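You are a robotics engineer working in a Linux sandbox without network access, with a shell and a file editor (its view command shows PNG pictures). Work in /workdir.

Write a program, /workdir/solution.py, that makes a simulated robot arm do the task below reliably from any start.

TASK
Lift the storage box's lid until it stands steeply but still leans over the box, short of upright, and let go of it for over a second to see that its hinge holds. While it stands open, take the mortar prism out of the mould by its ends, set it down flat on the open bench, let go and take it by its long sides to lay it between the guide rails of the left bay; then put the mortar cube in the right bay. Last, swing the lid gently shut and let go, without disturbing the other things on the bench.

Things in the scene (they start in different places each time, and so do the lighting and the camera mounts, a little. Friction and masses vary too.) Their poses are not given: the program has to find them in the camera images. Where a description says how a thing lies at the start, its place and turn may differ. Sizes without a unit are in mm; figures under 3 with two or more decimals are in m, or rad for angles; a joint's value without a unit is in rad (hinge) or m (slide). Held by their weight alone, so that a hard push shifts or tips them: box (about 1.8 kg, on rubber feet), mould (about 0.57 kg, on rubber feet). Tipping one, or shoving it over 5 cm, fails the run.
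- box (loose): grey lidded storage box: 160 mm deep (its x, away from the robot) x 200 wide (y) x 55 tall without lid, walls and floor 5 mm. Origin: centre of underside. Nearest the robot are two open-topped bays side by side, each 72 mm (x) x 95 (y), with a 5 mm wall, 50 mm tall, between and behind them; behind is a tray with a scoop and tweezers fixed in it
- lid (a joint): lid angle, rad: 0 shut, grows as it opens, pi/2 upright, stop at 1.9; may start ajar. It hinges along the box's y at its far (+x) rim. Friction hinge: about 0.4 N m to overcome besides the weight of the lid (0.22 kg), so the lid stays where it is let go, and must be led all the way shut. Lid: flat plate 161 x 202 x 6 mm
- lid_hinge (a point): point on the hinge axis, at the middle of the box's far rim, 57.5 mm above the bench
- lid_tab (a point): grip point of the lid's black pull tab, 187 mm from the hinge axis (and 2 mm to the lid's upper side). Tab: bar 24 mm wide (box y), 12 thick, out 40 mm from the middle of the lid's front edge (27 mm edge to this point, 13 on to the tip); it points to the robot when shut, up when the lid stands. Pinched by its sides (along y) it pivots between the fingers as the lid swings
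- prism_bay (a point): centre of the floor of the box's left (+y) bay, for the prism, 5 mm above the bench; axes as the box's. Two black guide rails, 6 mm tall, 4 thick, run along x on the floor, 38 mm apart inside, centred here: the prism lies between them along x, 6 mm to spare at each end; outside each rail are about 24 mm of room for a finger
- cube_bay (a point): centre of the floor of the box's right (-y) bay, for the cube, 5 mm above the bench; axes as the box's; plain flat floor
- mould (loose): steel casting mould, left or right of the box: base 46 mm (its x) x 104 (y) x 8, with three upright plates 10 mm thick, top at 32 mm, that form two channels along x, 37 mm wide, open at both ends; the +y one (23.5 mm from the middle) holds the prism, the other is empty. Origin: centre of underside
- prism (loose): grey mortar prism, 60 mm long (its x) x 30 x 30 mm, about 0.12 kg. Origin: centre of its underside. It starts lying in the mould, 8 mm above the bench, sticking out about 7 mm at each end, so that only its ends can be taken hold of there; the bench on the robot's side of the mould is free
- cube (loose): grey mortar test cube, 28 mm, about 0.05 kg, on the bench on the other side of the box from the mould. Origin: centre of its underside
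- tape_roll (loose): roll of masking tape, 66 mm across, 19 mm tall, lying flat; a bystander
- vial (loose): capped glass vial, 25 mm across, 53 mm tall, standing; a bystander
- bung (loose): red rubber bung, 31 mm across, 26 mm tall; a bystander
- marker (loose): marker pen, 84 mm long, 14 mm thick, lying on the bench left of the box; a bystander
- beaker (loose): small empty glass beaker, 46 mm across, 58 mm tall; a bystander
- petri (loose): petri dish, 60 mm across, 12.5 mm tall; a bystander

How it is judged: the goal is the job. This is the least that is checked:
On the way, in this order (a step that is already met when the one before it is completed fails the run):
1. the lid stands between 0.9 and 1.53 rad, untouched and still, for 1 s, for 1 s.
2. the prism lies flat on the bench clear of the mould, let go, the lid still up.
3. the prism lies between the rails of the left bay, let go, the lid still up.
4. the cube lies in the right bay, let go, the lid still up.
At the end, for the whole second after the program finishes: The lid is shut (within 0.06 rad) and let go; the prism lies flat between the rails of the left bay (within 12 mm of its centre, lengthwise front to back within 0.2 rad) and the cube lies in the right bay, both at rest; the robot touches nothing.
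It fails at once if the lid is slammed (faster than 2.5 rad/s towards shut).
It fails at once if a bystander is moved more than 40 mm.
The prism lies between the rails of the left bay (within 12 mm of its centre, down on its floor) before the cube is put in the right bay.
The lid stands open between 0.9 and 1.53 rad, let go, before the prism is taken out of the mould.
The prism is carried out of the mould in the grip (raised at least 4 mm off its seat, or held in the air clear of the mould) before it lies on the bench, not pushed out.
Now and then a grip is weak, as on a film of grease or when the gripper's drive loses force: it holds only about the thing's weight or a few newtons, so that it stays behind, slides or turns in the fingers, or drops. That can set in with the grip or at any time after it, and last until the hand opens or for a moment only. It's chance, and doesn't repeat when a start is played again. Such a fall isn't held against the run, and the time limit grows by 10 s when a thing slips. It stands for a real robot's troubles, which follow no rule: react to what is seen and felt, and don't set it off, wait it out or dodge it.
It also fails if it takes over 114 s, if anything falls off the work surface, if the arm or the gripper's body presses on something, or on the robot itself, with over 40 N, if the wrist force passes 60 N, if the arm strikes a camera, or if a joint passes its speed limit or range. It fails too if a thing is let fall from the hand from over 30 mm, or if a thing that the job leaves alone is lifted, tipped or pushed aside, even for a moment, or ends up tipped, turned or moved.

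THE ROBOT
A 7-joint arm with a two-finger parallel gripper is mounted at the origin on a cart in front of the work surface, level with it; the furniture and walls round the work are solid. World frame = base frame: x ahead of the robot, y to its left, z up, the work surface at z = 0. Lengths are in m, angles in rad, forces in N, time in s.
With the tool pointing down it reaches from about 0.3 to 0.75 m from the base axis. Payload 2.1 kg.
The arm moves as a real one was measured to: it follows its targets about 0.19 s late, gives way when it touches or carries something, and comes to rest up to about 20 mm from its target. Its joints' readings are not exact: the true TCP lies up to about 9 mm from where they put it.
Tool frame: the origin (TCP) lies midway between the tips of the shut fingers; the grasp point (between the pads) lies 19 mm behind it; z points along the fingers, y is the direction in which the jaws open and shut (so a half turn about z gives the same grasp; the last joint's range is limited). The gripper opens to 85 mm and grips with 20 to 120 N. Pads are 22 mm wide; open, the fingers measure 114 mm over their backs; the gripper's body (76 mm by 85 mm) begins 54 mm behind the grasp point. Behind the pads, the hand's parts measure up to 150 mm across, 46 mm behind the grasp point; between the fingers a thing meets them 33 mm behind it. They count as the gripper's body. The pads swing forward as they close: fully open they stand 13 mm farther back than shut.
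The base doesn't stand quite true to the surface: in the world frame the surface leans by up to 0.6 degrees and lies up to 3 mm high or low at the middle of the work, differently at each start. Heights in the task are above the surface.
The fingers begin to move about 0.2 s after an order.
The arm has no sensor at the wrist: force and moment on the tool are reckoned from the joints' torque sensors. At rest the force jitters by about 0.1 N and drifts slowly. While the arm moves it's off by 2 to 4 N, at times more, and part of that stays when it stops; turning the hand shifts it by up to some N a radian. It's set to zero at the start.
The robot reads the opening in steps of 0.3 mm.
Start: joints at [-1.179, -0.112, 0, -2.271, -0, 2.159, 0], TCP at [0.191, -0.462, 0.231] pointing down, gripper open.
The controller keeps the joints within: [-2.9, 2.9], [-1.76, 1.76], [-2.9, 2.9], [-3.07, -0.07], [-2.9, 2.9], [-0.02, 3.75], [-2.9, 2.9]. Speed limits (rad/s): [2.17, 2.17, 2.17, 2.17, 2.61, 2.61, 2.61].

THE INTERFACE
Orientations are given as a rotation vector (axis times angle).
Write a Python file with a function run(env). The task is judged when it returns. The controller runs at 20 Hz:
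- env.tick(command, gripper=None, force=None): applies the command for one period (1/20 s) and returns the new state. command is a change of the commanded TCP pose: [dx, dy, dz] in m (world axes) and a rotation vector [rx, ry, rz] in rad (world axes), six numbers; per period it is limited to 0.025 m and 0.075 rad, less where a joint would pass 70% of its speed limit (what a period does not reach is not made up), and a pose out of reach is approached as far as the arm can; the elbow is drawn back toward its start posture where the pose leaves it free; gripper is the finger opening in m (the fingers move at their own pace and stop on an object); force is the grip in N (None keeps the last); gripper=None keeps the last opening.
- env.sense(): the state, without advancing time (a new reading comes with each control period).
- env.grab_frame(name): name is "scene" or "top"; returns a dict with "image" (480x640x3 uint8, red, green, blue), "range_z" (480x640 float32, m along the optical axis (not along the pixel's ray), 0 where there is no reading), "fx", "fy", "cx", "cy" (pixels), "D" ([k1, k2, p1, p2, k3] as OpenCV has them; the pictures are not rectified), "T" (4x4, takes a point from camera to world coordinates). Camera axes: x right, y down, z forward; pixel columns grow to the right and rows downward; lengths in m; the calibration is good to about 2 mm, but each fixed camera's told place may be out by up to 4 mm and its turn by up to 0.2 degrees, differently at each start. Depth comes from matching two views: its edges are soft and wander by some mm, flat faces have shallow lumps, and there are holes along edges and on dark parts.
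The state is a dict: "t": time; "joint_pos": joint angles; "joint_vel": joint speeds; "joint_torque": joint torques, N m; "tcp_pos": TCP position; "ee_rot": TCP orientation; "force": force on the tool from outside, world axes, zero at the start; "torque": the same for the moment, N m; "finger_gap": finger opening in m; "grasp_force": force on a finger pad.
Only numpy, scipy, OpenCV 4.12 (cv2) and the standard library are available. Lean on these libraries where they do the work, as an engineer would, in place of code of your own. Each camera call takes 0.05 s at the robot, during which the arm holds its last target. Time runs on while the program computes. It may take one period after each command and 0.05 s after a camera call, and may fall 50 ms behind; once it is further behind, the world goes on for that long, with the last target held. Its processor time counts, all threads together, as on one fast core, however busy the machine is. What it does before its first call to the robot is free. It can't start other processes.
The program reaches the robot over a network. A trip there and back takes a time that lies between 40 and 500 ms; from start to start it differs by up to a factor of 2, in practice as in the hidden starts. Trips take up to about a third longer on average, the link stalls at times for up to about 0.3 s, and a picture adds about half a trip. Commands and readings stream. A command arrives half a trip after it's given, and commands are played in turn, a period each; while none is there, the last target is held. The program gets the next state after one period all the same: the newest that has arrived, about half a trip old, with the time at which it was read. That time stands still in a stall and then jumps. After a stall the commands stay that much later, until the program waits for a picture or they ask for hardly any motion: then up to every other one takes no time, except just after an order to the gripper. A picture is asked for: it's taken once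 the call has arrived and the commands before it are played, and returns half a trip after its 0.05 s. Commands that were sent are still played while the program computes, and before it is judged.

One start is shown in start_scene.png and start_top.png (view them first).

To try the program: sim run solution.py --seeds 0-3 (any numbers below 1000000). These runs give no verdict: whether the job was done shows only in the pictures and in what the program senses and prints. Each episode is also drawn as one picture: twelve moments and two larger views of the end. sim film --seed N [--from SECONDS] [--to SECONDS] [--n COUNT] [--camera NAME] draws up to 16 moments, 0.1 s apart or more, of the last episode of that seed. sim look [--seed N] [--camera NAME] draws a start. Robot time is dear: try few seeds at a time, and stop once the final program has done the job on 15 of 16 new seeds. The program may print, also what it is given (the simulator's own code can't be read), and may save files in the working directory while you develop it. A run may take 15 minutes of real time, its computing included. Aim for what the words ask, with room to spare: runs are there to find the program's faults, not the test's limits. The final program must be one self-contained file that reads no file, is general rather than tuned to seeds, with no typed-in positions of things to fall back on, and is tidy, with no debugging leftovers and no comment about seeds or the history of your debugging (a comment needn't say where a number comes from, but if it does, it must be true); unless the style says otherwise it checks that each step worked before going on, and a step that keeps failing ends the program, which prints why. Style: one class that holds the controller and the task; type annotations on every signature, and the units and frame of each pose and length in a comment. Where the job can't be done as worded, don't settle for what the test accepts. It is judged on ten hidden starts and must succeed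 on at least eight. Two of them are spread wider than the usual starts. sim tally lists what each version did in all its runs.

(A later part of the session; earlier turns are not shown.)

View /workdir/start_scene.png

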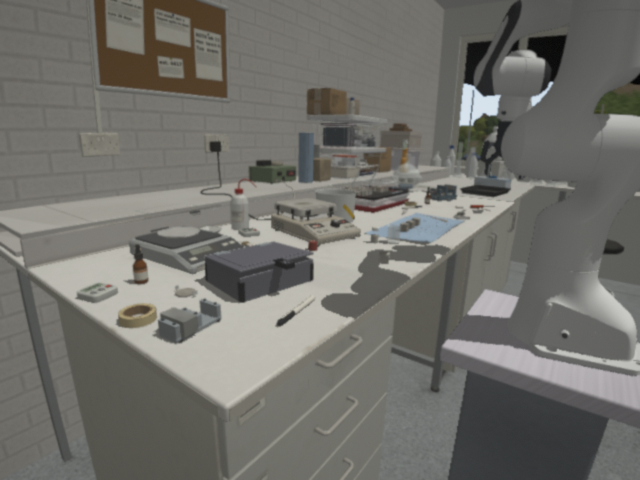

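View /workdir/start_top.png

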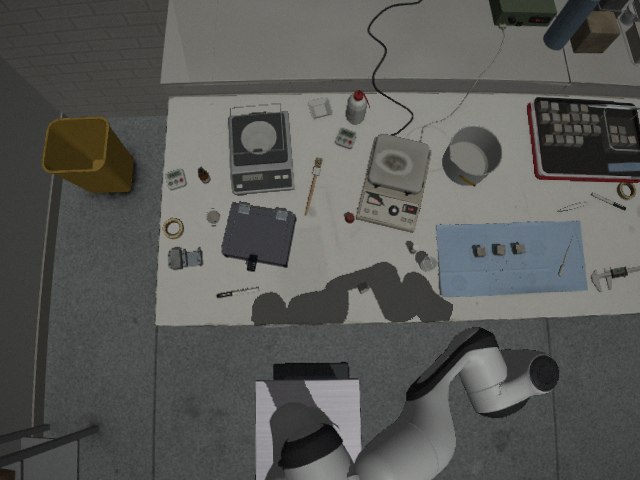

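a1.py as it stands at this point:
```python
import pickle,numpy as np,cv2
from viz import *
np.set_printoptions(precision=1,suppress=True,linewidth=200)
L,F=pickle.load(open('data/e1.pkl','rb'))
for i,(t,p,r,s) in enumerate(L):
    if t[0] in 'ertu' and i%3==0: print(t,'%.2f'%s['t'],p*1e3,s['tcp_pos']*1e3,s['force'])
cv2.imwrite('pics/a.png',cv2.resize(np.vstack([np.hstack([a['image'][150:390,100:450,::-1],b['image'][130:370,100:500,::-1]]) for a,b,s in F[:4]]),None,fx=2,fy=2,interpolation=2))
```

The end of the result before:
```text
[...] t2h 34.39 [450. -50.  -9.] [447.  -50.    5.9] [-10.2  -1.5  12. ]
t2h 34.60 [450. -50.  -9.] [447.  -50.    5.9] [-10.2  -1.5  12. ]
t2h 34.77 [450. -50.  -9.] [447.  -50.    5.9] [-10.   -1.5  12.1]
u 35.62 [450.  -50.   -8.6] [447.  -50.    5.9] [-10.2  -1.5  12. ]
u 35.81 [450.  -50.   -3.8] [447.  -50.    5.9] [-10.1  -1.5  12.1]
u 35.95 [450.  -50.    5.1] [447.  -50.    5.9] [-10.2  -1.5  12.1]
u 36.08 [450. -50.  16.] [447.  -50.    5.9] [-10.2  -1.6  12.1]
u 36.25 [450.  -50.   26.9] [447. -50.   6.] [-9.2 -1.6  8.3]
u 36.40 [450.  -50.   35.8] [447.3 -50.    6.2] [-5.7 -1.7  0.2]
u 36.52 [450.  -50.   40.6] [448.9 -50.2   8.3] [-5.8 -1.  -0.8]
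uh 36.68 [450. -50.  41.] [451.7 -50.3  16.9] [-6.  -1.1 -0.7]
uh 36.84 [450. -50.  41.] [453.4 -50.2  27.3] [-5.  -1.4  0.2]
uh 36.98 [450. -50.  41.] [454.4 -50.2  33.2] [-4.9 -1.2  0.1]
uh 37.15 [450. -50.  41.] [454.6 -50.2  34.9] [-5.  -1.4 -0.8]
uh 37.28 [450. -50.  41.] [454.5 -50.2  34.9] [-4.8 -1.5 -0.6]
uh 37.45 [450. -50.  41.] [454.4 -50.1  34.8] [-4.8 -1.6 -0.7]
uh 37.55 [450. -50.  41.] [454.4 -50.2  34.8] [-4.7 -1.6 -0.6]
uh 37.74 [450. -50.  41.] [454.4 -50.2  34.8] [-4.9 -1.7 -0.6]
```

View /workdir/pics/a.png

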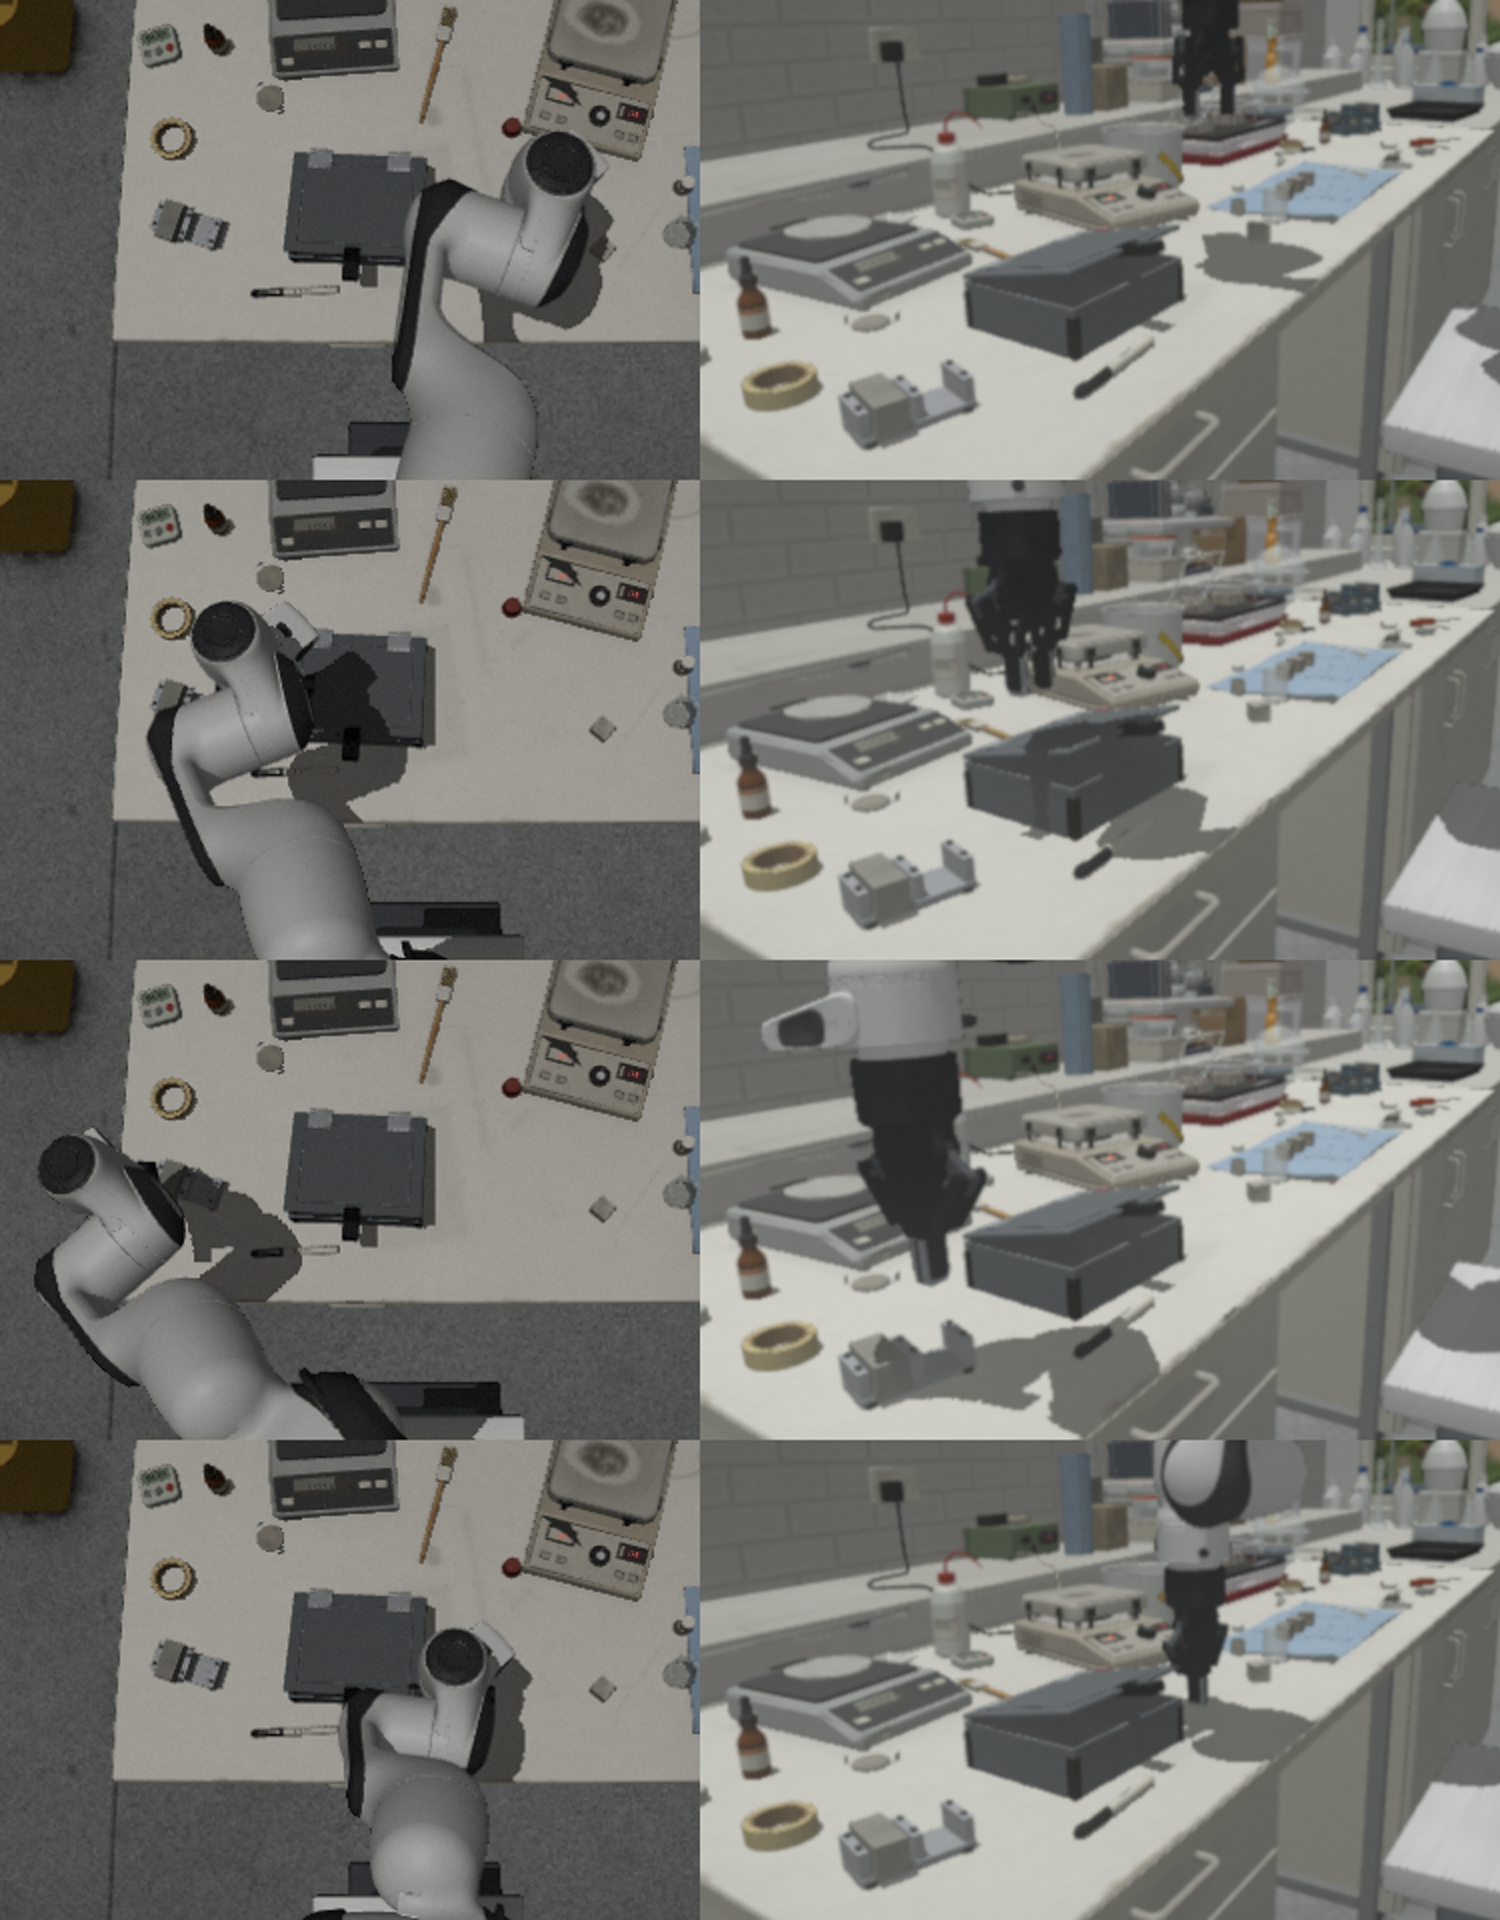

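```bash
cd /workdir; cat > kin.py <<'E'
import numpy as np,cv2
from scipy.spatial.transform import Rotation as R
DH=[(0,.333,0),(0,0,-1),(0,.316,1),(.0825,0,1),(-.0825,.384,-1),(0,0,1),(.088,0,1)]
def fk(q,L=0.107,yaw=0):
    T=np.eye(4);Z=[];O=[]
    for (a,d,al),t in zip(DH,q):
        ca,sa=np.cos(al*np.pi/2),np.sin(al*np.pi/2);c,s=np.cos(t),np.sin(t)
        T=T@np.array([[c,-s,0,a],[s*ca,c*ca,-sa,-sa*d],[s*sa,c*sa,ca,ca*d],[0,0,0,1]]);Z.append(T[:3,2]);O.append(T[:3,3])
    p=T[:3,3]+L*T[:3,2];Z=np.array(Z)
    return p,R.from_matrix(T[:3,:3])*R.from_euler('z',yaw),np.vstack([np.cross(Z,p-np.array(O)).T,Z.T])
def plot(rows,t,name,W=1800,H=170):
    ims=[]
    for lab,Y in rows:
        Y=np.array(Y,float).reshape(len(t),-1);im=np.full((H,W,3),255,np.uint8);lo,hi=np.nanmin(Y),np.nanmax(Y)+1e-9
        X=(t-t[0])/(t[-1]-t[0])*(W-1);f=lambda y:H-5-(y-lo)/(hi-lo)*(H-10)
        for k in range(int(t[0])+1,int(t[-1])+1):
            x=int((k-t[0])/(t[-1]-t[0])*W);cv2.line(im,(x,0),(x,H),(230,230,230))
            if k%2==0:cv2.putText(im,str(k),(x,H-3),0,.35,(0,0,0))
        cv2.line(im,(0,int(f(0))),(W,int(f(0))),(150,150,150));im[-1]=0
        for y,c in zip(Y.T,[(0,0,220),(0,160,0),(220,0,0),(0,0,0),(200,0,200),(0,180,200),(200,200,0)]): cv2.polylines(im,[np.int32(np.c_[X,f(y)])],False,c,1,cv2.LINE_AA)
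        cv2.putText(im,'%s [%.3g, %.3g]'%(lab,lo,hi),(5,15),0,.5,(0,0,0));ims.append(im)
    cv2.imwrite(name,np.vstack(ims))
E
cat > a2.py <<'E'
import pickle
from kin import *
np.set_printoptions(precision=4,suppress=True,linewidth=200)
L,F=pickle.load(open('data/e1.pkl','rb'))
for k in (0,100,200,400):
    s=L[k][3];p,r,J=fk(s['joint_pos'],0);print(r.inv().apply(s['tcp_pos']-p),(r.inv()*R.from_rotvec(s['ee_rot'])).as_rotvec())
TL=r.inv().apply(s['tcp_pos']-p)[2];TY=(r.inv()*R.from_rotvec(s['ee_rot'])).as_rotvec()[2]
q0=np.array([-1.179,-0.112,0,-2.271,0,2.159,0]);print(fk(q0,TL,TY)[0])
Q=np.array([l[3]['joint_pos'] for l in L]);t=np.arange(len(L))*.05
def ik(g,off):
    q=q0.copy();O=[];p0,r0,_=fk(q0,TL,TY);s=L[0][3]
    dp=(p0-s['tcp_pos'])*off;dr=R.from_rotvec((R.from_rotvec(s['ee_rot']).inv()*r0).as_rotvec()*off)
    for _,P,Rv,s in L:
        for it in range(3):
            p,r,J=fk(q,TL,TY);Jp=np.linalg.pinv(J)
            q=q+Jp@np.r_[P+dp-p,(R.from_rotvec(Rv)*dr*r.inv()).as_rotvec()]+(it==0)*g*(np.eye(7)-Jp@J)@(q0-q)
        O.append(q)
    return np.array(O)
for g in (.002,.005,.01,.02,.03,.05,.1): print(g,(ik(g,0)[:-10]-Q[10:]).std(0))
best=min((.002,.005,.01,.015,.02,.03,.05,.1),key=lambda g:(ik(g,0)[:-10]-Q[10:]).std(0)[2])
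C=ik(best,0);Cd=np.vstack([C[:1]]*10+[C[:-10]])
F2=[];TA=[]
for l in L:
    s=l[3];J=fk(s['joint_pos'],TL,TY)[2];ta=J.T@np.r_[s['force'],s['torque']];TA.append(ta);F2.append(np.linalg.lstsq(J[:3].T,ta,rcond=None)[0])
TA=np.array(TA);V=np.gradient(Q,axis=0)*20
plot([('j%d err, vel, tau/50'%(i+1),np.c_[np.clip(Cd-Q,-.04,.04)[:,i],np.tanh(V[:,i]*30)*.01,TA[:,i]/50]) for i in range(7)]+[('F',[l[3]['force'] for l in L]),('F2',F2)],t,'pics/a.png')
E
python a2.py
```

View /workdir/pics/a.png

```text
[ 0.     -0.      0.2804] [ 0.  0. -0.]
[-0.     -0.      0.2804] [ 0. -0. -0.]
[ 0.     -0.      0.2804] [0. 0. 0.]
[ 0.     -0.      0.2804] [0. 0. 0.]
[ 0.1909 -0.462   0.2314]
0.002 [0.2077 0.0546 0.2151 0.0191 0.1643 0.0217 0.1155]
0.005 [0.1887 0.0519 0.199  0.019  0.1486 0.0213 0.104 ]
0.01 [0.1734 0.049  0.1845 0.0188 0.1397 0.0204 0.0977]
0.02 [0.1625 0.0459 0.173  0.0186 0.1338 0.0193 0.0938]
0.03 [0.1591 0.0442 0.1691 0.0185 0.1316 0.0187 0.0924]
0.05 [0.1572 0.0427 0.1667 0.0184 0.1297 0.0182 0.0912]
0.1 [0.1566 0.0414 0.1657 0.0183 0.1283 0.0178 0.0904]
```

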